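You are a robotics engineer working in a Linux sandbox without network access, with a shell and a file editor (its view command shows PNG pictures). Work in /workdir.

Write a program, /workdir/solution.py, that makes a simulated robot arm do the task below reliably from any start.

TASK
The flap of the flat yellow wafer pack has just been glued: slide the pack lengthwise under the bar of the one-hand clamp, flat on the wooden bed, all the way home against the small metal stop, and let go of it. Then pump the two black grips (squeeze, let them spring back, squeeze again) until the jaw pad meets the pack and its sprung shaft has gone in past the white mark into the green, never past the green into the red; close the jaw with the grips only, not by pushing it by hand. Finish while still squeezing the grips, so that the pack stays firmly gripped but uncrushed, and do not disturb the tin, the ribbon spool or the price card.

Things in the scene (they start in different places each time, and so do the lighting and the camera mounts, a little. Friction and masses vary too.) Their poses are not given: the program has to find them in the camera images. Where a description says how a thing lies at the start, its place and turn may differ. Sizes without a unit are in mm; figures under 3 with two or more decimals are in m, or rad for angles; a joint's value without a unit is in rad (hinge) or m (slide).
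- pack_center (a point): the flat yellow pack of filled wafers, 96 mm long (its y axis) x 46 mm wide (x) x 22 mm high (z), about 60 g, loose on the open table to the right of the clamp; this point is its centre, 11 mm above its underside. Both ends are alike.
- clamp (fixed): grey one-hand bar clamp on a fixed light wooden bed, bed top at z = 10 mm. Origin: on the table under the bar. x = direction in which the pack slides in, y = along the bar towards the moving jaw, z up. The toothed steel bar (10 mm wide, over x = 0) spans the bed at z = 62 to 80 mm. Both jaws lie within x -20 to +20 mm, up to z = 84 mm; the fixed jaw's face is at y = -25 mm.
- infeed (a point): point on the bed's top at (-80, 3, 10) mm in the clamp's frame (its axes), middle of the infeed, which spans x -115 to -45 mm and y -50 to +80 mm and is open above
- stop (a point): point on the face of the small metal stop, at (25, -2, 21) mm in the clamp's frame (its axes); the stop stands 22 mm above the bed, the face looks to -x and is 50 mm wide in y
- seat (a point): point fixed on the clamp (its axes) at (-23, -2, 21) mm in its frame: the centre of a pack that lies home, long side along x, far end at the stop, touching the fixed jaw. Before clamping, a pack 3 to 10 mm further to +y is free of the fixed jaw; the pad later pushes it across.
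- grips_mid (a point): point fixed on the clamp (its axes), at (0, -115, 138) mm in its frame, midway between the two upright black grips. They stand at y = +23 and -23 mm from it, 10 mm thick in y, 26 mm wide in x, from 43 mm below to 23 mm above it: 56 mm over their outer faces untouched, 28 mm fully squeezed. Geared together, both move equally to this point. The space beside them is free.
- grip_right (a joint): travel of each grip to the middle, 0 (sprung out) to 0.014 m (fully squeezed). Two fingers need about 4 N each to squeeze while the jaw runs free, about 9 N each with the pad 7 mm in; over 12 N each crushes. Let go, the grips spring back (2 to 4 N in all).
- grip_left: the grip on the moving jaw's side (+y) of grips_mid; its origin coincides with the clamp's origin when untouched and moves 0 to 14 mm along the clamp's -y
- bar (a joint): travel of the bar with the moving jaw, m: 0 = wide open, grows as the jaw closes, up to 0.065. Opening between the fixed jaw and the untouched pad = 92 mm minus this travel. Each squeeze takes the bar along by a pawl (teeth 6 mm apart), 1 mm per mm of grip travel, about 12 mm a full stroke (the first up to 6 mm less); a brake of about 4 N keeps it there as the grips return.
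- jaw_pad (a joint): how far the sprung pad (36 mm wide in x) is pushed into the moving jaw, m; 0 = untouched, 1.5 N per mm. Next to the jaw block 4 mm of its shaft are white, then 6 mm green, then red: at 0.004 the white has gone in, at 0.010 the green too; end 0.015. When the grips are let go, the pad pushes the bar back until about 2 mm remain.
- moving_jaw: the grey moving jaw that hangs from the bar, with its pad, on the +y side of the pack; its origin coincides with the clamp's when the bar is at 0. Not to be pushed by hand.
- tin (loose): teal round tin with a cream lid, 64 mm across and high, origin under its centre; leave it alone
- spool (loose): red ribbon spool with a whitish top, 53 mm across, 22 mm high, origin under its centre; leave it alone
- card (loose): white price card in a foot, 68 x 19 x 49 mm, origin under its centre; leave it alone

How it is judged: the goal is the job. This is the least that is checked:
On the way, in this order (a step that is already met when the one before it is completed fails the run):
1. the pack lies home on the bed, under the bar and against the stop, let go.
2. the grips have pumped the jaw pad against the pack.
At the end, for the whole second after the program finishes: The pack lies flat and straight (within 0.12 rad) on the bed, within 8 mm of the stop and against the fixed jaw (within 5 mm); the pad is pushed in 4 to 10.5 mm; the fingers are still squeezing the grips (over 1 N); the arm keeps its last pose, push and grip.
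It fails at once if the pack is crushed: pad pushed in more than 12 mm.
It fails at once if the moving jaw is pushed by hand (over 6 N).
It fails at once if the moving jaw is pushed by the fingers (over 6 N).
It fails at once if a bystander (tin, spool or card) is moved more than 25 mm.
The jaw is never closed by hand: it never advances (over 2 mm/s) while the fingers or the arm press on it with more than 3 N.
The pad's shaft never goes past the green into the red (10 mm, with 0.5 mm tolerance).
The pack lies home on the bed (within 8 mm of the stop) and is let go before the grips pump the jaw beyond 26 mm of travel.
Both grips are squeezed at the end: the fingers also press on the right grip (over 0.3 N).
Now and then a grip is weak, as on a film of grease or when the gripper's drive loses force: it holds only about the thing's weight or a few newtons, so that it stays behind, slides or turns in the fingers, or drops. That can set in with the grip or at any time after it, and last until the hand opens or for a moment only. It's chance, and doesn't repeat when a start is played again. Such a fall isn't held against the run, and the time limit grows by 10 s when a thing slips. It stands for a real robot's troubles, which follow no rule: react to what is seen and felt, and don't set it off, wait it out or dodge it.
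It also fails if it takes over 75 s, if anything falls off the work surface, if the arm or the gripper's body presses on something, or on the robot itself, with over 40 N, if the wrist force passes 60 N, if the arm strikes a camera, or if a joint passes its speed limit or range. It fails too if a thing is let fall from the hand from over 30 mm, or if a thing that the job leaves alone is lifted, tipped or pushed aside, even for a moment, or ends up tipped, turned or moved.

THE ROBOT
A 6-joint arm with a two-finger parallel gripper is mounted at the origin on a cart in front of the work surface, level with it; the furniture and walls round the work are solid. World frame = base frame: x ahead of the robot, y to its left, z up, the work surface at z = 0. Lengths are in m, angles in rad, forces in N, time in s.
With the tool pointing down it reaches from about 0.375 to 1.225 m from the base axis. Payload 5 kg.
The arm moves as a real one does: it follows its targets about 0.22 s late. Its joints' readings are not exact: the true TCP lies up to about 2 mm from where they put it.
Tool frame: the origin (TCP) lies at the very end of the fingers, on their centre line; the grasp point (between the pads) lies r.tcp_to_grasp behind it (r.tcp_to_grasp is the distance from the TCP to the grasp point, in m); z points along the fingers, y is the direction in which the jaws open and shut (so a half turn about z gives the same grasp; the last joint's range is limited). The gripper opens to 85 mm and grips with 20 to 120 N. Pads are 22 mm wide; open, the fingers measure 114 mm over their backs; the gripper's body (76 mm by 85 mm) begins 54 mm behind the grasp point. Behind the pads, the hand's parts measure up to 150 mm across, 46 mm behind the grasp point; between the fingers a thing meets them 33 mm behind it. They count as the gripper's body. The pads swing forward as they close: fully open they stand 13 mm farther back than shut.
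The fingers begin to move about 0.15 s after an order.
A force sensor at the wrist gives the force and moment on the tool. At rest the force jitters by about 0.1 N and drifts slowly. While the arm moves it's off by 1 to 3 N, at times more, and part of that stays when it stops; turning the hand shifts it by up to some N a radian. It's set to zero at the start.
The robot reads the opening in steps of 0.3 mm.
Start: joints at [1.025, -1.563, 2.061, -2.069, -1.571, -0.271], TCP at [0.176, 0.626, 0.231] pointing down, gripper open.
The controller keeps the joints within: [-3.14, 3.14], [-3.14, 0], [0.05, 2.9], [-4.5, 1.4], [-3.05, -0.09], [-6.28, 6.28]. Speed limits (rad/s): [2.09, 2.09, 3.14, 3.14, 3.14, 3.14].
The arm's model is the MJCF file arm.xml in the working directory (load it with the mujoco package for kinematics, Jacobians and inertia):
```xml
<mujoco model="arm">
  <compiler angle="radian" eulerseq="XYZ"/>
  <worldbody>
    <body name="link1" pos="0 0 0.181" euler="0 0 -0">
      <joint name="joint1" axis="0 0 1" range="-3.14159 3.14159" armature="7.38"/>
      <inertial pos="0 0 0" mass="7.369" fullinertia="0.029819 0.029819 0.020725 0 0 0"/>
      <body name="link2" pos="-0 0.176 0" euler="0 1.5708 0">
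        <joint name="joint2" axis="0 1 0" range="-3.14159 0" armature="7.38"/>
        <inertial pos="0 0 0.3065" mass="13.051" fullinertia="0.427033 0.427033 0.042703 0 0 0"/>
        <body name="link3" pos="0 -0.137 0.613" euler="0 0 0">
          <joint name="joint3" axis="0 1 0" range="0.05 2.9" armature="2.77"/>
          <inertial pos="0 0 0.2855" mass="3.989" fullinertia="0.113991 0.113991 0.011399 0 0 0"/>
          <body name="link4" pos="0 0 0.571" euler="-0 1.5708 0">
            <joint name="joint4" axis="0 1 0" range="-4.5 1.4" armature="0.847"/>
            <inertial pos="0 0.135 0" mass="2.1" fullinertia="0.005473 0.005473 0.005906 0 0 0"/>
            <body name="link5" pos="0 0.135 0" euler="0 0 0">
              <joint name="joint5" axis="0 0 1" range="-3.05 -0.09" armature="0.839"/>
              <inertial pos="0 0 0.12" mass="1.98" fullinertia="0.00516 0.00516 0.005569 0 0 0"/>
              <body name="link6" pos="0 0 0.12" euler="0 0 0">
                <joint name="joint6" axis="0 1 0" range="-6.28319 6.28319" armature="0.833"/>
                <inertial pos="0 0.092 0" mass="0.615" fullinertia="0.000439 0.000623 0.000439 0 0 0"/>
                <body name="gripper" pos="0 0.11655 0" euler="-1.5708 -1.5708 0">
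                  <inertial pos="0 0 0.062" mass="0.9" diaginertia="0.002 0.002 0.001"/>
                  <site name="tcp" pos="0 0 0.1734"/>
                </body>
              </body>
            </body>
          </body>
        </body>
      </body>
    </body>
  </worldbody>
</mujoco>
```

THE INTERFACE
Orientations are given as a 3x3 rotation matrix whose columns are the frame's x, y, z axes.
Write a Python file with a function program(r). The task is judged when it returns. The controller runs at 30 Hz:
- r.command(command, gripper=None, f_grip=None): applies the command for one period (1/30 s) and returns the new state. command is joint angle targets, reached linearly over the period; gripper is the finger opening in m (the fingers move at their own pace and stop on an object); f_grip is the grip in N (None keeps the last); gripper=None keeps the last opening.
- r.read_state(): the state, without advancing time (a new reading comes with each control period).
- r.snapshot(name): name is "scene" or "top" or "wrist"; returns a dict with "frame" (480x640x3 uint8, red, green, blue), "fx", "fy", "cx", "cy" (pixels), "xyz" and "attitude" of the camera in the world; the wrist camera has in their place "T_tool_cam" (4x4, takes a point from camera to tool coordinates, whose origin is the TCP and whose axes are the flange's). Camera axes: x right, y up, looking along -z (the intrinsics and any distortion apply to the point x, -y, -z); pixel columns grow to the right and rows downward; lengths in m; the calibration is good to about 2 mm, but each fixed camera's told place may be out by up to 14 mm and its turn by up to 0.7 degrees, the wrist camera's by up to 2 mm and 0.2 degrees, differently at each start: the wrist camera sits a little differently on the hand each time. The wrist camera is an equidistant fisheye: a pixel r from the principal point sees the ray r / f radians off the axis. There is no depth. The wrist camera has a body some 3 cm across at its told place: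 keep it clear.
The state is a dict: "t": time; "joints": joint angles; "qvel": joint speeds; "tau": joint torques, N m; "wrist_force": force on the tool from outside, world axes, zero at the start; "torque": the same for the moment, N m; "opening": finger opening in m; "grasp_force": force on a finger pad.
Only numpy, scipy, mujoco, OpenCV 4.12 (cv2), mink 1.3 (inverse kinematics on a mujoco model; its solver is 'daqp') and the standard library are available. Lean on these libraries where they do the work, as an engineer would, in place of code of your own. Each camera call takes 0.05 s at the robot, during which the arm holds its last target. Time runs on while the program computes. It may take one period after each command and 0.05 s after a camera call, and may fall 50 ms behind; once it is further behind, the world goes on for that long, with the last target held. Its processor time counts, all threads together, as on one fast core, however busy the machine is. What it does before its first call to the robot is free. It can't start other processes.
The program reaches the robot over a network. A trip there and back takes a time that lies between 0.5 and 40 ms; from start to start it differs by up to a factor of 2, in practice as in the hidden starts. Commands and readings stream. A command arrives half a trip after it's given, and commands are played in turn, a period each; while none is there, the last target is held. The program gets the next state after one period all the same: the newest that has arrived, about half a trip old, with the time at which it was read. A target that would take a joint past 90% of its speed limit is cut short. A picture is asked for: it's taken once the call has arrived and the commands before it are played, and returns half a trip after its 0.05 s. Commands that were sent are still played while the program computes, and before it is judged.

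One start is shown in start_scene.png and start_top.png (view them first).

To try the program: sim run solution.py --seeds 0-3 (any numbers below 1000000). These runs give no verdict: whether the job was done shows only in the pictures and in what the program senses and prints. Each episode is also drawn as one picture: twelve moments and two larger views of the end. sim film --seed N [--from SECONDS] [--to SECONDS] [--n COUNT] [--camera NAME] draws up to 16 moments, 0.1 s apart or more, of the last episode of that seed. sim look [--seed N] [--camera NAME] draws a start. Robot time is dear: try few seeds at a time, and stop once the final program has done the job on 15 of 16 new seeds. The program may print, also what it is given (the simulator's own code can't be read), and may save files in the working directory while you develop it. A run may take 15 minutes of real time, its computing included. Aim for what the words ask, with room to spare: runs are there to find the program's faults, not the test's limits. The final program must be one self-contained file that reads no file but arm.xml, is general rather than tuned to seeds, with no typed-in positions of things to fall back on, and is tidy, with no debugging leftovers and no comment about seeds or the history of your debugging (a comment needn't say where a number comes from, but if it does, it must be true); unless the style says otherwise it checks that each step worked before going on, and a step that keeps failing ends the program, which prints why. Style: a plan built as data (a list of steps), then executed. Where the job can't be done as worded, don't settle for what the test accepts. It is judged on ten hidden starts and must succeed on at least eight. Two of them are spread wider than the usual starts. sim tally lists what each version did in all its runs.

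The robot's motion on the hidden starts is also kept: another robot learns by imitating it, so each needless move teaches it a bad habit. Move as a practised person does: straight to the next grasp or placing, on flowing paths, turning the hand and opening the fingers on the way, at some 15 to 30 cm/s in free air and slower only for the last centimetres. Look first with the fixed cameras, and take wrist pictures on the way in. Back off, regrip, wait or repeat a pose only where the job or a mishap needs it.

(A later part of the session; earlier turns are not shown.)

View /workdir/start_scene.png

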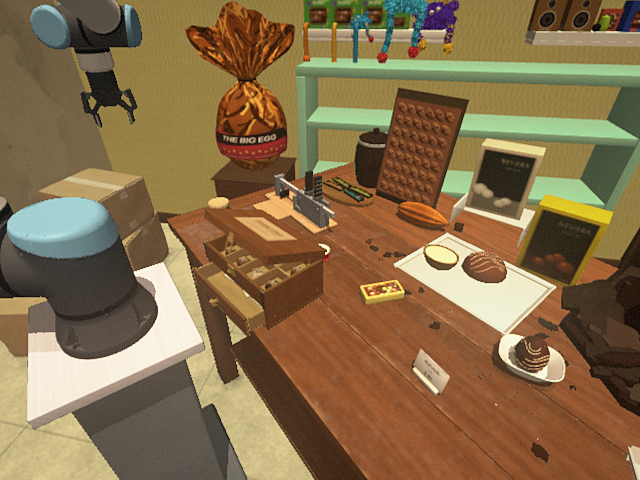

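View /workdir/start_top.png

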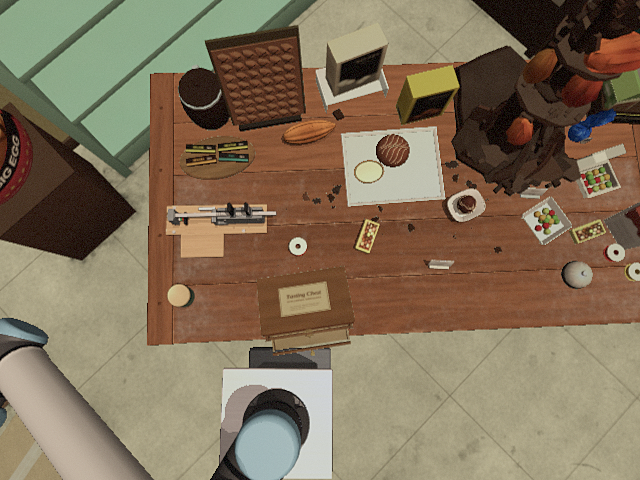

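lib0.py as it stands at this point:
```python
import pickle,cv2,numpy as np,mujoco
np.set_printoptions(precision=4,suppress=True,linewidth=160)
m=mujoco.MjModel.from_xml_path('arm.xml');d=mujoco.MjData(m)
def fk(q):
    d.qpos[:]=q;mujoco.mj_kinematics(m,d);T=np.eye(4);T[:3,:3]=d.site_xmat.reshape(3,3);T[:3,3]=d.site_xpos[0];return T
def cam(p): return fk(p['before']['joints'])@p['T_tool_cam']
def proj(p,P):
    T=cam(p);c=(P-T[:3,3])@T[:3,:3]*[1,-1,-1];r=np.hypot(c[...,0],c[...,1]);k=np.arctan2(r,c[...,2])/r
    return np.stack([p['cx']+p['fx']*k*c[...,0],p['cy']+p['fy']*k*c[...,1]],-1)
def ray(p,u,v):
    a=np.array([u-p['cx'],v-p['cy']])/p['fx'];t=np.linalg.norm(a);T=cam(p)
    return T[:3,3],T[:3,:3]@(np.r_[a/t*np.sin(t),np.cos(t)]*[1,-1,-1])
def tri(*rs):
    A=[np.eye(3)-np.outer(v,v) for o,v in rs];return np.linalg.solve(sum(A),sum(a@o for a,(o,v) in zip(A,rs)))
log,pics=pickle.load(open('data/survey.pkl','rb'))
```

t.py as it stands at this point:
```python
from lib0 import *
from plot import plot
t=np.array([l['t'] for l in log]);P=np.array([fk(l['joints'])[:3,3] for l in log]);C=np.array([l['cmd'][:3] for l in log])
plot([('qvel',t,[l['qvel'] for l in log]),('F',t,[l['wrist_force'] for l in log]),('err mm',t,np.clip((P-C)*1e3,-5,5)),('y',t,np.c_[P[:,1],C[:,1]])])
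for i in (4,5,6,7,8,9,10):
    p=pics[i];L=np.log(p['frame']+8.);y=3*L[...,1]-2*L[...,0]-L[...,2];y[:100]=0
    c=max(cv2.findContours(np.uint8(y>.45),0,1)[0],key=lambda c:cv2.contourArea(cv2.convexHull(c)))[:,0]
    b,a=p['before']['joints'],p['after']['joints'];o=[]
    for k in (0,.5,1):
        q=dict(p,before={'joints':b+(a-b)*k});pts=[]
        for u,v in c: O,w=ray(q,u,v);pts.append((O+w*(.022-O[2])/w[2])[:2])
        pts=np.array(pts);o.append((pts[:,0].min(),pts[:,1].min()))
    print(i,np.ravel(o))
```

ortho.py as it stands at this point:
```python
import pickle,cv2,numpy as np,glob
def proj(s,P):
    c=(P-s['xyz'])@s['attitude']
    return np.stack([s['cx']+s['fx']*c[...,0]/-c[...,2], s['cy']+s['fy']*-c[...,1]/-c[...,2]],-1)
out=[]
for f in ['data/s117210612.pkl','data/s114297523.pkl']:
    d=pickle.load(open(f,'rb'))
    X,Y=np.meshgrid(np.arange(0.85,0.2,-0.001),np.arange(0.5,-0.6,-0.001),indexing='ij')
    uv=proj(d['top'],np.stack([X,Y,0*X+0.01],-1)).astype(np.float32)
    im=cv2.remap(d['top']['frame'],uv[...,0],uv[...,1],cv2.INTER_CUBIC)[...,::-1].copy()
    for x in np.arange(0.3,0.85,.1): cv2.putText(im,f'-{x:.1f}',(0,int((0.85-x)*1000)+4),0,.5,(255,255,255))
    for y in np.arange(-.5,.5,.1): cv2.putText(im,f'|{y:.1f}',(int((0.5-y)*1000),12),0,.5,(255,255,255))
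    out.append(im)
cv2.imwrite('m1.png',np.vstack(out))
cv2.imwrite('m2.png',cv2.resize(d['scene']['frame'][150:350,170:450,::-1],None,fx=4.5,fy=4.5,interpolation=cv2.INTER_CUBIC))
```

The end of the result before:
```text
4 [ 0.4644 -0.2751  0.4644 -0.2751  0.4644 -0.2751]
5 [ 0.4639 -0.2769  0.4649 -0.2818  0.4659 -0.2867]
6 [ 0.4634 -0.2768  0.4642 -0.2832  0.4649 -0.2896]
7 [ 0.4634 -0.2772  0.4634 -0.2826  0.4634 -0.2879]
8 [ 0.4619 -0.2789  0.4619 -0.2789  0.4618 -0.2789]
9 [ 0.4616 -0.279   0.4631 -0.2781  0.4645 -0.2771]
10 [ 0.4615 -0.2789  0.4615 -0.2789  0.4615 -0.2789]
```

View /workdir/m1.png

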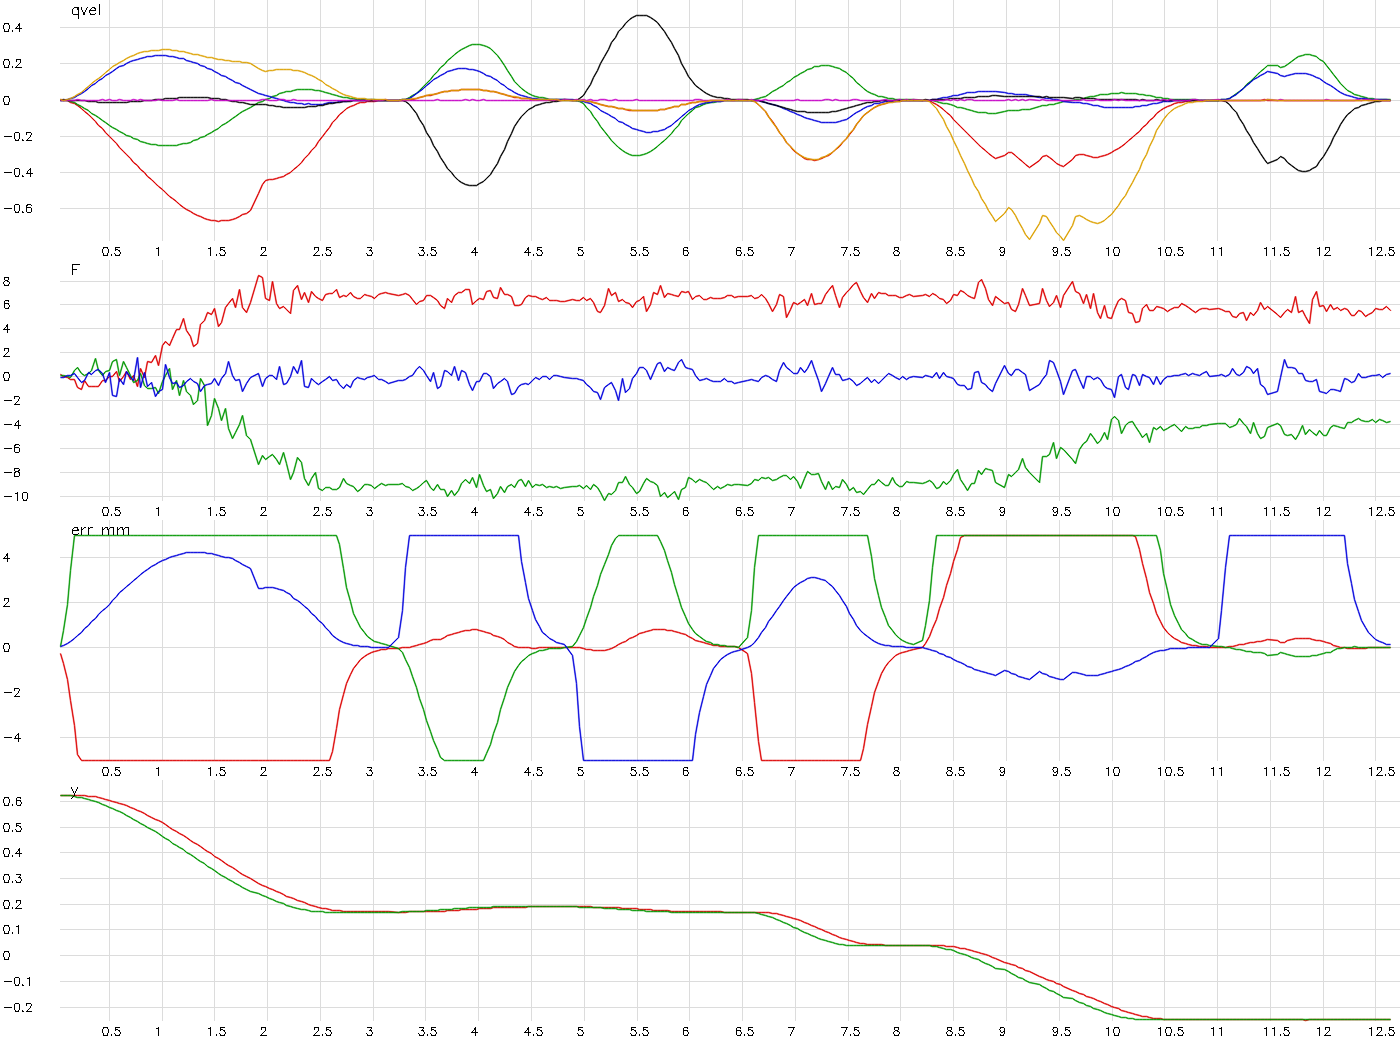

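```bash
cd /workdir; cat > solution.py <<'E'
"""Slide the wafer pack into the one-hand clamp, then pump the clamp shut on it.

The job is the list PLAN at the end of the file. A step checks its own outcome and raises
Mishap if it did not work; the plan then resumes at that step's fallback.
Hand poses and the clamp's pose are (x, y, z, yaw): the hand always points straight down,
with its camera on the side that yaw points to. The pack's pose is a 4x4 matrix, long side x.
"""
from collections import Counter, deque, namedtuple
from itertools import product

import cv2
import mink
import mujoco
import numpy as np
from scipy.ndimage import gaussian_filter1d
from scipy.optimize import least_squares
from scipy.spatial.transform import Rotation

cv2.setNumThreads(1)

DT = 1 / 30
EXPOSURE = 0.05

# The pack, and how it is held: near one end, so that the fingers stay clear of the jaws.
PACK = np.array([0.096, 0.046, 0.022])
PACK_CORNERS = np.array(list(product((-0.5, 0.5), repeat=3))) * PACK
GRASP_BACK = 0.030      # TCP behind the pack's centre
GRASP_BELOW = 0.007     # TCP below the pack's centre
PACK_OPEN = 0.062
PACK_FORCE = 30.0

# The clamp, in its own frame.
BED_Z = 0.010
BED_OUTLINE = np.array([(45, -180), (45, 125), (-45, 125), (-45, 80), (-115, 80),
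                        (-115, -50), (-45, -50), (-45, -180)]) / 1000
INFEED_X = -0.080
SEAT_X = -0.023
SEAT_Y = -0.002
LANE_Y = SEAT_Y + 0.0055
GRIPS_Y = -0.115
GRIPS_TCP_Z = 0.123
GRIPS_OPEN = 0.072
GRIPS_SPRUNG = 0.056
GRIPS_SQUEEZED = 0.028

# Motion.
TRAVEL_Z = 0.21         # the empty hand clears everything on its way
CARRY_Z = 0.15
FAST, BRISK, SLOW, CREEP = 0.30, 0.18, 0.07, 0.007
ACCELERATION = 0.7
TURN_RADIUS = 0.15      # path length that one radian of yaw counts for
BUMP_FORCE = 18.0


class Mishap(Exception):
    """A step did not work."""


# ---------------------------------------------------------------- geometry

def frame(x, y, z, yaw=0.0, pitch=0.0, roll=0.0):
    T = np.eye(4)
    T[:3, :3] = Rotation.from_euler("ZYX", (yaw, pitch, roll)).as_matrix()
    T[:3, 3] = x, y, z
    return T


POINT_DOWN = frame(0, 0, 0, roll=np.pi)


def apply(T, points):
    return points @ T[:3, :3].T + T[:3, 3]


def pose_of(T):
    return np.append(T[:3, 3], np.arctan2(T[1, 0], T[0, 0]))


def offset(pose, x=0.0, y=0.0, z=0.0):
    """The pose moved along its own axes."""
    c, s = np.cos(pose[3]), np.sin(pose[3])
    return pose + (c * x - s * y, s * x + c * y, z, 0.0)


def at_height(pose, z):
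    return np.array([pose[0], pose[1], z, pose[3]])


def rectangle(x0, x1, y0, y1):
    return np.array([(x1, y0), (x1, y1), (x0, y1), (x0, y0)])


Leg = namedtuple("Leg", "pose speed blend", defaults=(0.0,))


def trajectory(start, legs):
    """One pose per period along straight legs with rounded corners, from rest to rest."""
    scale = np.array([1, 1, 1, TURN_RADIUS])
    nodes = np.array([start] + [leg.pose for leg in legs]) * scale
    lengths = np.linalg.norm(np.diff(nodes, axis=0), axis=1) + 1e-9
    blends = np.array([0.0] + [leg.blend for leg in legs[:-1]] + [0.0])
    cuts = np.diff(nodes, axis=0) / np.maximum(lengths, blends[:-1] + blends[1:])[:, None]
    u = np.linspace(0, 1, 41)[1:, None]
    points, caps = [nodes[:1]], [[0.0]]
    for i, leg in enumerate(legs):
        begin, corner = points[-1][-1], nodes[i + 1]
        enter = corner - cuts[i] * blends[i + 1]
        points.append(begin + u * (enter - begin))
        caps.append(np.full(len(u), leg.speed))
        if blends[i + 1]:
            leave = corner + cuts[i + 1] * blends[i + 1]
            points.append((1 - u) ** 2 * enter + 2 * u * (1 - u) * corner + u ** 2 * leave)
            caps.append(np.linspace(leg.speed, legs[i + 1].speed, len(u)))
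    points, speed = np.vstack(points), np.concatenate(caps)
    speed[-1] = 0.0
    steps = np.linalg.norm(np.diff(points, axis=0), axis=1) + 1e-9
    reach = 2 * ACCELERATION * np.append(0, np.cumsum(steps))
    rising = reach + np.minimum.accumulate(speed ** 2 - reach)
    falling = np.minimum.accumulate((speed ** 2 + reach)[::-1])[::-1] - reach
    speed = np.sqrt(np.maximum(np.minimum(rising, falling), 0))
    times = np.append(0, np.cumsum(2 * steps / (speed[:-1] + speed[1:])))
    ticks = np.arange(DT, times[-1] + DT, DT)
    return np.column_stack([np.interp(ticks, times, axis) for axis in points.T]) / scale


# ---------------------------------------------------------------- the arm

class Arm:
    """Streams hand poses to the robot and keeps its newest state."""

    def __init__(self, robot):
        self.robot = robot
        model = mujoco.MjModel.from_xml_path("arm.xml")
        self.commanded = mink.Configuration(model)
        self.measured = mink.Configuration(model)
        self.task = mink.FrameTask("tcp", "site", position_cost=1.0, orientation_cost=1.0)
        self.state = robot.read_state()
        self.commanded.update(self.state["joints"])
        self.target = self.pose
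        self.forces = deque([self.state["wrist_force"]], maxlen=15)
        self.correction = np.zeros(4)
        self.opening = self.grip = None

    def tool_frame(self, joints):
        self.measured.update(joints)
        return self.measured.get_transform_frame_to_world("tcp", "site").as_matrix()

    @property
    def pose(self):
        return pose_of(self.tool_frame(self.state["joints"]))

    def force(self, samples=1):
        """Mean of the last wrist forces, along the hand's forward, left and up."""
        return np.mean(list(self.forces)[-samples:], axis=0) @ frame(*self.target)[:3, :3]

    def send(self, pose):
        self.target = pose
        self.task.set_target(mink.SE3.from_matrix(frame(*pose) @ POINT_DOWN))
        for _ in range(2):
            velocity = mink.solve_ik(self.commanded, [self.task], DT, "daqp", damping=1e-8)
            self.commanded.integrate_inplace(velocity, DT)
        self.state = self.robot.command(self.commanded.q, gripper=self.opening, f_grip=self.grip)
        self.forces.append(self.state["wrist_force"])

    def wait(self, done, timeout):
        """Hold the target until done(); says whether that came in time."""
        for _ in range(round(timeout / DT)):
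            if done():
                return True
            self.send(self.target)
        return done()

    def settle(self, tolerance):
        self.wait(lambda: np.linalg.norm((self.pose - self.target)[:3]) < tolerance, 0.7)

    def travel(self, *legs):
        """Follow the legs, yielding after each period; the caller may steer() meanwhile."""
        self.goal = legs[-1].pose
        self.correction, lagged, shift = np.zeros((3, 4))
        trail = deque([self.pose], maxlen=12)
        path = deque(trajectory(self.target, legs))
        while path or np.abs(shift - self.correction).max() > 2e-4:
            lagged += 0.3 * (self.correction - lagged)
            shift += 0.3 * (lagged - shift)
            self.send((path.popleft() if path else self.goal) + shift)
            trail.append(self.pose)
            if np.linalg.norm(self.forces[-1] - self.forces[0]) > BUMP_FORCE:
                self.recoil(trail[0])
                raise Mishap("the hand ran into something")
            yield

    def steer(self, goal):
        """Bend the rest of the running path smoothly, so that it ends at goal."""
        self.correction = goal - self.goal

    def move(self, *legs):
        for _ in self.travel(*legs):
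            pass

    def recoil(self, towards):
        here = self.pose
        back = (towards - here) * min(1.0, 0.015 / (np.linalg.norm(towards - here) + 1e-9))
        for i in range(self.forces.maxlen):
            self.send(here + back * min(1.0, (i + 1) / 3))

    def feel(self, direction, reach, force, rest):
        """Creep along a hand direction until it resists; says whether it did within reach."""
        direction = np.array(direction)
        for _ in range(round(reach / (CREEP * DT))):
            if (rest - self.force(2)) @ direction > force:
                self.target = self.pose
                return True
            self.send(offset(self.target, *(direction * CREEP * DT)))
        return False

    def look(self):
        """A wrist picture, with the pose that the moving hand had at its exposure."""
        before = self.robot.read_state()
        shot = self.robot.snapshot("wrist")
        after = self.state = self.robot.read_state()
        share = max(0.0, 1 - EXPOSURE / max(after["t"] - before["t"], DT))
        tool = self.tool_frame(before["joints"] + share * (after["joints"] - before["joints"]))
        return View(shot, tool)


# ---------------------------------------------------------------- vision

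LOG_LEVEL = np.log(np.arange(256) + 8.0).astype(np.float32)
# Mixes of log red, green and blue. Those that sum to zero do not change in a shadow.
YELLOWNESS = np.float32([[-2, 3, -1]])
PALENESS = np.float32([[-3, 4, 0]])
LOOKS = np.float32([[-3, 3, 0], [0, -2, 2], [0, 0.5, 0]])
TABLE_RGB, BED_RGB, STEEL_RGB = (135, 82, 55), (225, 185, 130), (135, 135, 132)
WRAPPER_RGB, PRINT_RGB = (205, 195, 85), (160, 110, 75)

# Top views as (outline, colour) layers.
CLAMP_SKETCH = [(BED_OUTLINE, BED_RGB), (rectangle(-0.02, 0.025, -0.17, -0.025), STEEL_RGB)]
PACK_SKETCH = [(rectangle(-0.048, 0.048, -0.023, 0.023), WRAPPER_RGB),
               (rectangle(-0.041, 0.041, -0.017, 0.017), PRINT_RGB)]
WORKSPACE = np.array([(0.25, -0.70), (0.90, 0.62)])


class View:
    """A calibrated picture from a fixed camera or, given the tool frame, the wrist fisheye."""

    def __init__(self, shot, tool=None):
        self.rgb = shot["frame"]
        self.log = cv2.LUT(self.rgb, LOG_LEVEL)
        self.focal = np.array([shot["fx"], shot["fy"]])
        self.centre = np.array([shot["cx"], shot["cy"]])
        self.fisheye = tool is not None
        if self.fisheye:
            self.hand = tool @ POINT_DOWN
            camera = tool @ shot["T_tool_cam"]
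            self.origin, attitude = camera[:3, 3], camera[:3, :3]
        else:
            self.origin, attitude = np.array(shot["xyz"]), np.array(shot["attitude"])
        self.axes = attitude * (1, -1, -1)

    def flatten(self, points):
        """World points on the image plane of an ideal pinhole of unit focal length."""
        local = (points - self.origin) @ self.axes
        return local[..., :2] / np.maximum(local[..., 2:], 1e-3)

    def project(self, points):
        flat = self.flatten(points)
        if self.fisheye:
            radius = np.linalg.norm(flat, axis=-1, keepdims=True) + 1e-9
            flat = flat * np.arctan(radius) / radius
        return flat * self.focal + self.centre

    def unproject(self, pixels):
        """Pixels on the plane of flatten()."""
        flat = (pixels - self.centre) / self.focal
        if self.fisheye:
            angle = np.linalg.norm(flat, axis=-1, keepdims=True) + 1e-9
            flat = flat * np.tan(angle) / angle
        return flat

    def sample(self, image, points):
        """The image at a 2-D array of world points; NaN outside the picture."""
        return cv2.remap(image, np.float32(self.project(points)), None, cv2.INTER_LINEAR,
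                         borderValue=(np.nan,) * 3)


def match_sketch(view, sketch, z, area, yaws, cell=0.003):
    """Best (pose, correlation) of a sketch on the level z, inside an area's two corners."""
    grid = np.meshgrid(*(np.arange(a, b, cell) for a, b in area.T), [z], indexing="ij")
    table = cv2.transform(LOG_LEVEL[np.array([[TABLE_RGB]])], LOOKS)
    plan = cv2.transform(view.sample(view.log, np.concatenate(grid, axis=2)), LOOKS) - table
    plan = np.nan_to_num(plan)
    fine = 3
    best = None, -1.0
    for yaw in yaws:
        turn = frame(0, 0, 0, yaw)[:2, :2]
        outline = sketch[0][0] @ turn.T
        low = outline.min(axis=0) - 0.012
        rows, columns = np.ceil((outline.max(axis=0) + 0.012 - low) / cell).astype(int)
        canvas = np.full((rows * fine, columns * fine, 3), TABLE_RGB, np.uint8)
        for polygon, colour in sketch:
            pixels = ((polygon @ turn.T - low) / cell + 0.5) * fine
            cv2.fillPoly(canvas, [np.int32(pixels[:, ::-1])], colour)
        canvas = cv2.resize(canvas, (columns, rows), interpolation=cv2.INTER_AREA)
        template = cv2.transform(cv2.LUT(canvas, LOG_LEVEL), LOOKS) - table
        _, score, _, place = cv2.minMaxLoc(cv2.matchTemplate(plan, template, cv2.TM_CCOEFF_NORMED))
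        if score > best[1]:
            best = np.array([*(low * -1 + area[0] + np.array(place[::-1]) * cell), z, yaw]), score
    return best


def fit_clamp(view, guess, span):
    """The clamp's pose from the edges of its bed, within span of a guess; None if not seen."""
    points, normals = [], []
    for a, b in zip(BED_OUTLINE, np.roll(BED_OUTLINE, -1, axis=0)):
        length = np.linalg.norm(b - a)
        along = (b - a) / length
        for s in np.arange(0.006, length - 0.005, 0.005):
            points.append((*(a + s * along), BED_Z))
            normals.append((along[1], -along[0], 0.0))
    points, normals = np.array(points), np.array(normals)
    T = frame(*guess)
    side_in_view = np.sum((apply(np.linalg.inv(T), view.origin) - points) * normals, axis=1) > 0
    points[side_in_view, 2] = 0.0

    # How sharply pale wood gives way to the table, along each edge point's normal.
    cell = 0.0005
    reach = np.arange(-span - 0.016, span + 0.016, cell)
    across = apply(T, points[:, None] + reach[:, None] * normals[:, None])
    profile = cv2.transform(view.sample(view.log, across), PALENESS)
    drop = np.nan_to_num(-gaussian_filter1d(profile, 2.0, axis=1, order=1)).clip(0)

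    # Vote for shift and turn, then fit them to the edges near the winner.
    lever = np.column_stack([normals[:, :2], np.cross(points, normals)[:, 2]])
    votes = np.minimum(drop, 0.08)
    shifts = np.arange(-span, span, 0.001)
    rows = np.arange(len(points))[:, None]
    candidates = []
    for turn in np.arange(-0.07, 0.071, 0.007):
        moved = normals.sum(axis=1)[:, None] * shifts + lever[:, 2:] * turn
        got = votes[rows, np.rint((moved - reach[0]) / cell).astype(int)]
        per_axis = np.abs(normals[:, :2]).T @ got
        candidates.append((per_axis.max(axis=1).sum(), *shifts[per_axis.argmax(axis=1)], turn))
    change = np.array(max(candidates)[1:])
    near = drop * (np.abs(reach - (lever @ change)[:, None]) < 0.003)
    seen = near.max(axis=1) > 0.05
    if np.abs(normals[seen, :2]).sum(axis=0).min() < 10:
        return None
    edge = reach[near.argmax(axis=1)]
    change = least_squares(lambda p: (lever @ p - edge)[seen], change,
                           loss="soft_l1", f_scale=0.0005).x
    return offset(guess, *change[:2]) + (0, 0, 0, change[2])


def pack_outline(view, centre, radius):
    """Points (as of View.flatten) on the convex rim of the yellow patch near a world point."""
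    yellow = cv2.transform(cv2.blur(view.log, (3, 3)), YELLOWNESS)
    region = np.zeros(yellow.shape, np.uint8)
    size = view.focal[0] * np.arctan(radius / np.linalg.norm(centre - view.origin))
    cv2.circle(region, np.int32(view.project(centre)).tolist(), int(size), 1, -1)
    mask = np.uint8(yellow > 0.45) & region
    if mask.sum() < 100:
        return None
    mask &= yellow > 0.6 * np.percentile(yellow[mask > 0], 90)
    patches = cv2.findContours(mask, cv2.RETR_EXTERNAL, cv2.CHAIN_APPROX_NONE)[0]
    areas = [cv2.contourArea(cv2.convexHull(patch)) for patch in patches]
    rim = np.vstack([patch for patch, area in zip(patches, areas) if area >= 0.15 * max(areas)])
    band = np.zeros_like(mask)
    cv2.polylines(band, [cv2.convexHull(rim)], True, 1, 4)
    band[[0, -1]] = band[:, [0, -1]] = 0
    rim = rim[band[rim[..., 1], rim[..., 0]] > 0]
    return view.unproject(rim[::len(rim) // 120 + 1]) if len(rim) > 40 else None


def fit_pack(view, outline, place, guess):
    """Fit the pack's silhouette at place(*p) to an outline; gives p and the misfit in pixels."""
    def misfit(p):
        corners = view.flatten(apply(place(*p), PACK_CORNERS))
        hull = corners[cv2.convexHull(np.float32(corners), returnPoints=False)[:, 0]]
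        normals = (np.roll(hull, -1, axis=0) - hull)[:, ::-1] * (1, -1)
        normals /= np.linalg.norm(normals, axis=1, keepdims=True)
        beyond = outline @ normals.T - np.sum(hull * normals, axis=1)
        return beyond.max(axis=1) * view.focal[0] + 0.7

    fit = least_squares(misfit, guess, loss="soft_l1", x_scale="jac", ftol=1e-3, max_nfev=20)
    return fit.x, np.percentile(np.abs(fit.fun), 75)


def see_lying_pack(view, guess, radius=0.10):
    """The pose of the pack lying flat near a guess, at the guess's height; None if not seen."""
    outline = pack_outline(view, guess[:3], radius)
    if outline is None:
        return None
    z = guess[2]
    rays = np.column_stack([outline, np.ones(len(outline))]) @ view.axes.T
    plan = view.origin + rays * (z - view.origin[2]) / rays[:, 2:]
    centre, sides, degrees = cv2.minAreaRect(np.float32(plan[:, :2] * 1000))
    yaw = np.radians(degrees + 90 * (sides[0] < sides[1]))
    yaw = guess[3] + (yaw - guess[3] + np.pi / 2) % np.pi - np.pi / 2
    (x, y, yaw), misfit = fit_pack(view, outline, lambda x, y, yaw: frame(x, y, z, yaw),
                                   (centre[0] / 1000, centre[1] / 1000, yaw))
    return np.array([x, y, z, yaw]) if misfit < 3 and max(sides) > 80 else None


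def in_hand(ahead, above, droop, aside=0.0):
    """The held pack in the hand's frame, turned nose down by droop about the pads."""
    return frame(0, aside, GRASP_BELOW, pitch=droop) @ frame(ahead, 0, above)


def see_held_pack(view):
    """The arguments of in_hand() for the pack between the fingers; None if not seen."""
    outline = pack_outline(view, apply(view.hand, np.array([GRASP_BACK, 0, 0])), 0.085)
    if outline is None:
        return None
    fits = []
    for droop in (0.0, 0.6, 1.2):
        fits.append(fit_pack(view, outline, lambda *p: view.hand @ in_hand(*p),
                             (GRASP_BACK, 0.0, droop, 0.0)))
        if fits[-1][1] < 1:
            break
    hold, misfit = min(fits, key=lambda fit: fit[1])
    return hold if misfit < 3 else None


# ---------------------------------------------------------------- the steps

class Job:
    """What the steps share: the arm and what is known of the scene."""

    def __init__(self, robot):
        self.arm = Arm(robot)
        self.clamp = self.pack = self.hold = None

    def sight_clamp(self, view, span):
        clamp = fit_clamp(view, self.clamp, span)
        if clamp is not None:
            self.clamp = clamp
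        return clamp is not None

    def hand_for_pack_at(self, x):
        """The hand's pose that puts the held pack on the bed with its centre at x."""
        return offset(self.clamp, x - self.hold[0], LANE_Y - self.hold[3],
                      BED_Z + PACK[2] / 2 - GRASP_BELOW)


def grasp_pose(pack):
    return offset(pack, -GRASP_BACK, 0, -GRASP_BELOW)


def survey(job):
    view = View(job.arm.robot.snapshot("top"))
    clamp, score = match_sketch(view, CLAMP_SKETCH, BED_Z, WORKSPACE,
                                np.radians(np.arange(-60, 61, 4)), cell=0.005)
    job.clamp = at_height(clamp, 0.0)
    if score < 0.45 or not job.sight_clamp(view, 0.012):
        raise Mishap("the top camera does not show the clamp")
    job.pack, score = match_sketch(view, PACK_SKETCH, PACK[2], WORKSPACE,
                                   np.radians(np.arange(-90, 90, 7.5)))
    job.pack[2] = PACK[2] / 2
    if score < 0.5:
        raise Mishap("the top camera does not show the pack")


def reach_for_pack(job):
    arm = job.arm
    arm.opening, arm.grip = PACK_OPEN, PACK_FORCE
    first_guess, grasp = job.pack, grasp_pose(job.pack)
    heights, seen = [0.18, 0.08], False
    for _ in arm.travel(Leg(at_height(grasp, TRAVEL_Z), FAST, 0.10),
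                        Leg(offset(grasp, z=0.03), BRISK), Leg(grasp, SLOW)):
        if heights and arm.target[2] < heights[0]:
            heights.pop(0)
            pack = see_lying_pack(arm.look(), job.pack)
            if pack is not None:
                job.pack, seen = pack, True
                arm.steer(grasp_pose(pack))
            if not heights and not seen:
                raise Mishap("the wrist camera does not show the pack lying flat")
    job.clamp[:2] += (job.pack - first_guess)[:2]
    arm.settle(0.004)


def grasp_pack(job):
    arm = job.arm
    arm.opening = PACK[1] - 0.012
    arm.wait(lambda: arm.state["grasp_force"] > 0.6 * PACK_FORCE, 1.0)
    if abs(arm.state["opening"] - PACK[1]) > 0.005:
        raise Mishap("the fingers did not close on the pack")
    job.hold = np.array([GRASP_BACK, 0, 0, 0])


def carry_to_infeed(job):
    arm = job.arm
    landing = job.hand_for_pack_at(INFEED_X)
    beside_grips = offset(job.clamp, -0.115, -0.17, CARRY_Z)
    cues = [lambda: arm.pose[2] > 0.025,
            lambda: np.linalg.norm((arm.pose - landing)[:2]) < 0.11,
            lambda: arm.target[2] < 0.085]
    for _ in arm.travel(Leg(at_height(arm.target, CARRY_Z + 0.01), BRISK, 0.06),
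                        Leg(beside_grips, FAST, 0.08),
                        Leg(at_height(landing, CARRY_Z), FAST, 0.08),
                        Leg(offset(landing, z=0.02), BRISK), Leg(landing, SLOW)):
        if cues and cues[0]():
            cues.pop(0)
            view = arm.look()
            hold = see_held_pack(view)
            if hold is None or abs(hold[2]) > 0.15:
                raise Mishap("the pack slipped")
            job.hold = hold
            if len(cues) < 2 and job.sight_clamp(view, 0.02):
                arm.steer(job.hand_for_pack_at(INFEED_X))
    arm.settle(0.002)


def slide_home(job):
    arm = job.arm
    arm.move(Leg(job.hand_for_pack_at(SEAT_X - 0.002), SLOW))
    rest = arm.force(15)
    if not arm.feel((1, 0, 0), 0.008, 2.5, rest):
        raise Mishap("the pack did not meet the stop")


def let_go(job):
    arm = job.arm
    arm.opening = GRIPS_OPEN
    if not arm.wait(lambda: arm.state["opening"] > PACK[1] + 0.004, 1.0):
        raise Mishap("the fingers did not open")


def reach_for_grips(job):
    arm = job.arm
    grips = offset(job.clamp, 0, GRIPS_Y, GRIPS_TCP_Z)
    checked = False
    for _ in arm.travel(Leg(offset(job.clamp, -0.062, LANE_Y, 0.11), BRISK, 0.04),
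                        Leg(offset(grips, -0.062), BRISK, 0.03), Leg(grips, 0.12)):
        if not checked and arm.pose[2] > 0.03:
            checked = True
            view = arm.look()
            job.sight_clamp(view, 0.006)
            job.pack = see_lying_pack(view, offset(job.clamp, SEAT_X, LANE_Y, BED_Z + PACK[2] / 2), 0.08)
            arm.steer(offset(job.clamp, 0, GRIPS_Y - job.hold[3], GRIPS_TCP_Z))
    arm.settle(0.001)


def pump(job):
    arm = job.arm
    arm.opening, arm.grip = 0.060, 20.0
    arm.wait(lambda: False, 0.5)
    rest = arm.force(6)
    for stroke in range(6):
        while arm.opening > 0.028:
            arm.opening -= (0.03 if stroke < 3 else 0.012) * DT
            arm.send(offset(arm.target, y=np.clip((arm.force() - rest)[1], -4, 4) * 0.0003 * DT))
            if stroke > 2 and arm.state["grasp_force"] > 8:
                arm.wait(lambda: False, 1.0)
                arm.look()
                return
        arm.wait(lambda: False, 0.4)
        arm.look()
        arm.opening = 0.059
        arm.wait(lambda: False, 0.7)


Step = namedtuple("Step", "name action fallback")

PLAN = [
    Step("survey", survey, None),
    Step("reach for the pack", reach_for_pack, None),
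    Step("grasp the pack", grasp_pack, None),
    Step("carry it to the infeed", carry_to_infeed, None),
    Step("slide it home", slide_home, None),
    Step("let go", let_go, None),
    Step("reach for the grips", reach_for_grips, None),
    Step("pump", pump, None),
]


def program(r):
    job = Job(r)
    for step in PLAN:
        try:
            step.action(job)
        except Mishap as mishap:
            print(f"{step.name}: {mishap}")
            return
E
cat > t.py <<'E'
import solution as S,pickle,cv2,numpy as np,time
np.set_printoptions(precision=4,suppress=True,linewidth=160)
s=pickle.load(open('data/s117210612.pkl','rb'))['top'];T=[]
for i in range(60):
    im=cv2.imread(f'looks/{i}.png');t=time.process_time();v=S.View(dict(s,frame=im[...,::-1].copy()))
    c,sc=S.match_sketch(v,S.CLAMP_SKETCH,.01,S.WORKSPACE,np.radians(np.arange(-60,61,4)),.005);c[2]=0
    c2=S.fit_clamp(v,c,.012)
    p,sp=S.match_sketch(v,S.PACK_SKETCH,.022,S.WORKSPACE,np.radians(np.arange(-90,90,7.5)));t=time.process_time()-t
    im2=im.copy();cv2.circle(im2,np.int32(v.project(p[:3])).tolist(),22,(55,82,135),-1)
    p2,sp2=S.match_sketch(S.View(dict(s,frame=im2[...,::-1].copy())),S.PACK_SKETCH,.022,S.WORKSPACE,np.radians(np.arange(-90,90,7.5)))
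    print(i,round(sc,2),c2,c2-c,round(sp,2),p,round(sp2,2),p2[:2],round(t,2))
from lib0 import pics,fk
for i,p in enumerate(pics):
    v=S.View(p,fk(p['before']['joints']));t=time.process_time()
    a=S.fit_clamp(v,np.array([.59,.155,0,-.23]),.02);t1=time.process_time()
    print(i,a,S.see_lying_pack(v,np.array([.52,-.24,.011,.3])),t1-t,time.process_time()-t1)
E
python t.py
```

```text
0 0.79 [ 0.5942  0.1622  0.     -0.2228] [-0.0007 -0.0002  0.     -0.0134] 0.63 [ 0.5191 -0.2391  0.022   0.5236] 0.36 [0.804 0.143] 0.39
1 0.77 [0.6471 0.2899 0.     0.2148] [0.001  0.0025 0.     0.0054] 0.62 [ 0.6111 -0.3075  0.022  -0.6545] 0.36 [0.831 0.179] 0.34
2 0.78 [ 0.5595  0.1417  0.     -0.1544] [ 0.0016 -0.0048  0.     -0.0147] 0.54 [ 0.5586 -0.3109  0.022   0.1309] 0.35 [0.81  0.161] 0.34
3 0.77 [0.5514 0.1866 0.     0.0491] [-0.0009 -0.0031  0.     -0.0207] 0.64 [ 0.5191 -0.3064  0.022  -0.3927] 0.34 [0.813 0.155] 0.33
4 0.81 [ 0.6073  0.1789  0.     -0.1602] [-0.0006 -0.0026  0.     -0.0206] 0.65 [ 0.5346 -0.3109  0.022   0.1309] 0.39 [0.783 0.173] 0.32
5 0.76 [ 0.6445  0.2216  0.     -0.0771] [-0.0007  0.0019  0.     -0.0073] 0.64 [ 0.5521 -0.3664  0.022   0.3927] 0.37 [0.798 0.155] 0.33
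6 0.78 [ 0.6266  0.2292  0.     -0.0794] [ 0.0014 -0.0005  0.     -0.0096] 0.64 [ 0.5761 -0.2871  0.022  -0.5236] 0.39 [0.4049 0.2921] 0.31
7 0.78 [ 0.6371  0.2663  0.     -0.1101] [ 0.0019 -0.0034  0.     -0.0402] 0.65 [ 0.5466 -0.1669  0.022   0.1309] 0.36 [0.5431 0.2716] 0.31
8 0.79 [0.6062 0.2189 0.     0.1475] [-0.0008  0.0024  0.      0.0079] 0.61 [ 0.547 -0.272  0.022  0.   ] 0.38 [0.795 0.17 ] 0.32
9 0.75 [0.6371 0.1888 0.     0.1091] [ 0.0001 -0.0077  0.     -0.0306] 0.65 [ 0.5376 -0.2569  0.022  -0.1309] 0.35 [0.8101 0.1306] 0.33
10 0.8 [ 0.5952  0.1496  0.     -0.1326] [-0.0026 -0.0019  0.      0.007 ] 0.65 [ 0.5581 -0.1984  0.022   0.3927] 0.38 [0.3869 0.3281] 0.32
11 0.79 [ 0.5347  0.1907  0.     -0.22  ] [-0.0002 -0.0017  0.     -0.0106] 0.63 [ 0.4853 -0.2964  0.022   0.2618] 0.36 [0.4586 0.2343] 0.31
12 0.79 [ 0.6236  0.2301  0.     -0.1721] [ 0.0007 -0.0015  0.     -0.0325] 0.59 [ 0.5281 -0.3634  0.022   0.3927] 0.4 [0.5341 0.2416] 0.32
13 0.79 [ 0.6553  0.231   0.     -0.0872] [ 0.     -0.0037  0.     -0.0173] 0.63 [ 0.5611 -0.3501  0.022   0.5236] 0.37 [0.828 0.155] 0.32
14 0.8 [0.5823 0.2058 0.     0.1822] [ 0.0012 -0.0016  0.     -0.0272] 0.63 [ 0.5273 -0.2154  0.022   0.2618] 0.36 [0.786 0.164] 0.32
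15 0.8 [ 0.5943  0.2041  0.     -0.1935] [-0.0006  0.0017  0.      0.0159] 0.64 [ 0.5513 -0.2874  0.022   0.2618] 0.4 [0.3796 0.2921] 0.32
16 0.79 [ 0.643   0.1225  0.     -0.0667] [-0.0022 -0.0022  0.      0.0031] 0.65 [ 0.5431 -0.2164  0.022   0.3927] 0.36 [0.813 0.146] 0.32
17 0.77 [ 0.6543  0.1389  0.     -0.0428] [-0.0009 -0.0008  0.      0.027 ] 0.62 [ 0.5671 -0.3051  0.022  -0.5236] 0.37 [0.3856 0.3101] 0.32
18 0.81 [ 0.6129  0.1919  0.     -0.1737] [ 0.      0.0004  0.     -0.034 ] 0.61 [ 0.5573 -0.2724  0.022  -0.2618] 0.37 [0.801 0.14 ] 0.32
19 0.78 [ 0.6186  0.246   0.     -0.1755] [ 0.0007 -0.0005  0.     -0.0358] 0.62 [ 0.5761 -0.2121  0.022   0.5236] 0.38 [0.3736 0.3221] 0.33
20 0.78 [0.6165 0.2352 0.     0.0263] [-0.0008  0.0005  0.     -0.0435] 0.62 [ 0.5046 -0.2149  0.022  -0.1309] 0.35 [0.525 0.23 ] 0.34
21 0.77 [ 0.6186  0.2178  0.     -0.2103] [-0.0012 -0.0046  0.     -0.0008] 0.59 [ 0.547 -0.323  0.022  0.   ] 0.38 [0.7951 0.1576] 0.32
22 0.77 [0.6214 0.1515 0.     0.0504] [-0.0009 -0.0032  0.     -0.0194] 0.64 [ 0.5196 -0.2149  0.022   0.1309] 0.37 [0.7921 0.1456] 0.32
23 0.78 [ 0.6416  0.1937  0.     -0.2047] [-0.0033  0.0012  0.      0.0048] 0.61 [ 0.5646 -0.2629  0.022   0.1309] 0.38 [0.8251 0.1696] 0.31
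24 0.72 [ 0.5996  0.2234  0.     -0.0011] [-0.0024  0.0014  0.     -0.0011] 0.65 [ 0.5941 -0.2974  0.022   0.3927] 0.4 [0.507 0.248] 0.31
25 0.75 [ 0.6338  0.1959  0.     -0.0825] [-0.0014 -0.0038  0.     -0.0126] 0.65 [ 0.5843 -0.2664  0.022  -0.2618] 0.37 [0.3839 0.3161] 0.34
26 0.8 [0.6042 0.1636 0.     0.0954] [ 0.0021 -0.003   0.     -0.0442] 0.65 [ 0.5371 -0.3034  0.022  -0.3927] 0.37 [0.3749 0.2831] 0.34
27 0.77 [ 0.5917  0.2337  0.     -0.1027] [ 0.0015 -0.001   0.     -0.0329] 0.63 [ 0.5341 -0.3171  0.022   0.5236] 0.4 [0.5011 0.2416] 0.33
28 0.78 [ 0.6091  0.2151  0.     -0.1851] [ 0.0013 -0.0014  0.     -0.0455] 0.63 [ 0.5641 -0.1431  0.022   0.5236] 0.35 [0.804 0.185] 0.33
29 0.78 [ 0.5482  0.1805  0.     -0.1051] [-0.0047 -0.0011  0.      0.0345] 0.62 [ 0.5521 -0.2854  0.022  -0.3927] 0.38 [0.4621 0.2146] 0.32
30 0.75 [0.6155 0.1547 0.     0.0197] [ 0.0032 -0.005   0.     -0.0501] 0.56 [ 0.538 -0.371  0.022  0.   ] 0.36 [0.8221 0.1456] 0.33
31 0.75 [ 0.6639  0.2084  0.     -0.0248] [ 0.0019 -0.0036  0.     -0.0248] 0.59 [ 0.5466 -0.3529  0.022  -0.1309] 0.38 [0.573 0.236] 0.32
32 0.8 [ 0.6052  0.1609  0.     -0.0792] [ 0.      0.0012  0.     -0.0094] 0.65 [ 0.5466 -0.2659  0.022  -0.1309] 0.35 [0.804 0.167] 0.31
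33 0.78 [ 0.6244  0.2196  0.     -0.1026] [-0.0008 -0.0051  0.     -0.0328] 0.6 [ 0.5286 -0.3169  0.022   0.1309] 0.39 [0.5341 0.2296] 0.31
34 0.77 [0.6051 0.1966 0.     0.094 ] [ 0.0031 -0.0049  0.     -0.0456] 0.65 [ 0.6061 -0.2494  0.022   0.3927] 0.38 [0.822 0.167] 0.32
35 0.76 [0.6488 0.1626 0.     0.1884] [ 0.0027  0.0002  0.     -0.0211] 0.64 [ 0.5106 -0.2749  0.022   0.1309] 0.35 [0.3992 0.2712] 0.32
36 0.76 [ 0.5347  0.1696  0.     -0.0393] [-0.0005 -0.0001  0.      0.0305] 0.69 [ 0.5401 -0.2541  0.022  -0.5236] 0.38 [0.3466 0.2771] 0.33
37 0.79 [0.574  0.1881 0.     0.0677] [ 0.0017 -0.0016  0.     -0.0021] 0.65 [ 0.5551 -0.3964  0.022  -0.3927] 0.37 [0.8011 0.1426] 0.34
38 0.8 [0.5563 0.1421 0.     0.0558] [-0.001  -0.0026  0.     -0.014 ] 0.64 [ 0.5436 -0.2569  0.022  -0.1309] 0.38 [0.795 0.146] 0.32
39 0.8 [ 0.6105  0.1977  0.     -0.0695] [ 0.0003 -0.002   0.      0.0003] 0.59 [ 0.5946 -0.3259  0.022   0.1309] 0.39 [0.5251 0.2296] 0.31
40 0.8 [ 0.6168  0.1948  0.     -0.2182] [ 0.0019 -0.0026  0.     -0.0088] 0.66 [ 0.5226 -0.3079  0.022   0.1309] 0.38 [0.5281 0.2146] 0.3
41 0.76 [0.5966 0.2011 0.     0.1344] [-0.0004 -0.0004  0.     -0.0052] 0.67 [ 0.5243 -0.2394  0.022   0.2618] 0.37 [0.786 0.152] 0.3
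42 0.78 [0.6413 0.223  0.     0.0587] [-0.001  -0.0017  0.     -0.0112] 0.66 [ 0.5513 -0.2934  0.022  -0.2618] 0.39 [0.7951 0.1516] 0.29
43 0.81 [0.6093 0.1334 0.     0.1679] [ 0.0032 -0.0041  0.     -0.0416] 0.63 [ 0.5466 -0.2809  0.022  -0.1309] 0.36 [0.813 0.161] 0.31
44 0.76 [0.6274 0.1593 0.     0.2156] [-0.0037 -0.0031  0.      0.0061] 0.59 [ 0.58  -0.335  0.022  0.   ] 0.38 [0.5366 0.1413] 0.3
45 0.77 [0.556  0.2388 0.     0.1443] [-0.001  -0.0028  0.      0.0047] 0.59 [ 0.553 -0.302  0.022  0.   ] 0.4 [0.4651 0.2236] 0.3
46 0.8 [0.653  0.144  0.     0.0651] [ 0.0007 -0.0007  0.     -0.0047] 0.61 [ 0.5346 -0.2869  0.022   0.1309] 0.36 [0.822 0.149] 0.3
47 0.81 [ 0.6479  0.2081  0.     -0.1419] [ 0.0001  0.0016  0.     -0.0022] 0.6 [ 0.5671 -0.2704  0.022  -0.3927] 0.36 [0.5581 0.2206] 0.29
48 0.77 [0.5848 0.1742 0.     0.1014] [ 0.0027 -0.0073  0.     -0.0382] 0.64 [ 0.5371 -0.2224  0.022  -0.3927] 0.36 [0.786 0.155] 0.3
49 0.77 [0.5586 0.1524 0.     0.0236] [ 0.0013 -0.0023  0.     -0.0462] 0.66 [ 0.5401 -0.2811  0.022  -0.5236] 0.4 [0.468 0.152] 0.3
50 0.8 [0.5922 0.233  0.     0.1909] [ 0.001  -0.0044  0.     -0.0186] 0.65 [ 0.5093 -0.2424  0.022  -0.2618] 0.37 [0.8071 0.1486] 0.31
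51 0.81 [ 0.6645  0.1826  0.     -0.1468] [ 0.0016  0.0011  0.     -0.0072] 0.64 [ 0.5526 -0.2329  0.022  -0.1309] 0.37 [0.5731 0.1936] 0.31
52 0.81 [ 0.5946  0.2077  0.     -0.2128] [-0.0002  0.0003  0.     -0.0033] 0.64 [ 0.5311 -0.2734  0.022   0.3927] 0.37 [0.804 0.164] 0.32
53 0.77 [0.6571 0.221  0.     0.1798] [ 0.001  -0.0015  0.     -0.0296] 0.64 [ 0.5393 -0.2274  0.022   0.2618] 0.34 [0.3959 0.2831] 0.33
54 0.75 [0.5585 0.1484 0.     0.0285] [ 0.0012 -0.0013  0.     -0.0413] 0.64 [ 0.5131 -0.3274  0.022   0.3927] 0.37 [0.801 0.155] 0.32
55 0.76 [ 0.6092  0.2489  0.     -0.1033] [-0.001  -0.0009  0.     -0.0335] 0.59 [ 0.5436 -0.2269  0.022   0.1309] 0.35 [0.807 0.182] 0.33
56 0.75 [0.6096 0.1861 0.     0.122 ] [-0.0024 -0.0054  0.     -0.0176] 0.6 [ 0.5316 -0.2479  0.022  -0.1309] 0.36 [0.795 0.173] 0.32
57 0.77 [ 0.6236  0.1918  0.     -0.0697] [-0.0016  0.002   0.      0.0002] 0.58 [ 0.511 -0.221  0.022  0.   ] 0.37 [0.786 0.134] 0.33
58 0.81 [ 0.6006  0.2111  0.     -0.1389] [-0.0023 -0.0004  0.      0.0007] 0.61 [ 0.5513 -0.3564  0.022   0.2618] 0.38 [0.5131 0.2506] 0.31
59 0.73 [ 0.6007  0.2955  0.     -0.0392] [0.0005 0.0058 0.     0.0306] 0.65 [ 0.5372 -0.1458  0.022   0.7854] 0.36 [0.786 0.176] 0.32
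0 [ 0.5861  0.1644  0.     -0.2085] None 0.005799762999998848 0.0020961299999981975
1 [ 0.584   0.1649  0.     -0.2054] None 0.004920202000000984 0.00909929300000556
2 [ 0.5844  0.164   0.     -0.207 ] None 0.0052517920000028084 0.0013911109999966698
3 [ 0.584   0.1649  0.     -0.2053] None 0.005550251999999034 0.009632193999998151
4 [ 0.5825  0.1646  0.     -0.2059] None 0.0052297519999982 0.005704561999998248
5 [ 0.5824  0.1644  0.     -0.2066] None 0.005060741000001201 0.004693052000000364
6 [ 0.5823  0.1648  0.     -0.2063] None 0.00526573300000166 0.004611441000001548
7 [ 0.582  0.165  0.    -0.204] [ 0.5133 -0.2384  0.011   0.458 ] 0.005243232000005094 0.004560161999997092
8 [ 0.5835  0.1651  0.     -0.2171] [ 0.5126 -0.2392  0.011   0.4567] 0.005284342999999581 0.004635951000004468
9 [ 0.5831  0.1664  0.     -0.214 ] [ 0.5124 -0.2393  0.011   0.4595] 0.005159181999999873 0.004625562000001082
10 None [ 0.5121 -0.2397  0.011   0.4647] 0.003976471999997955 0.004831561999999678
```

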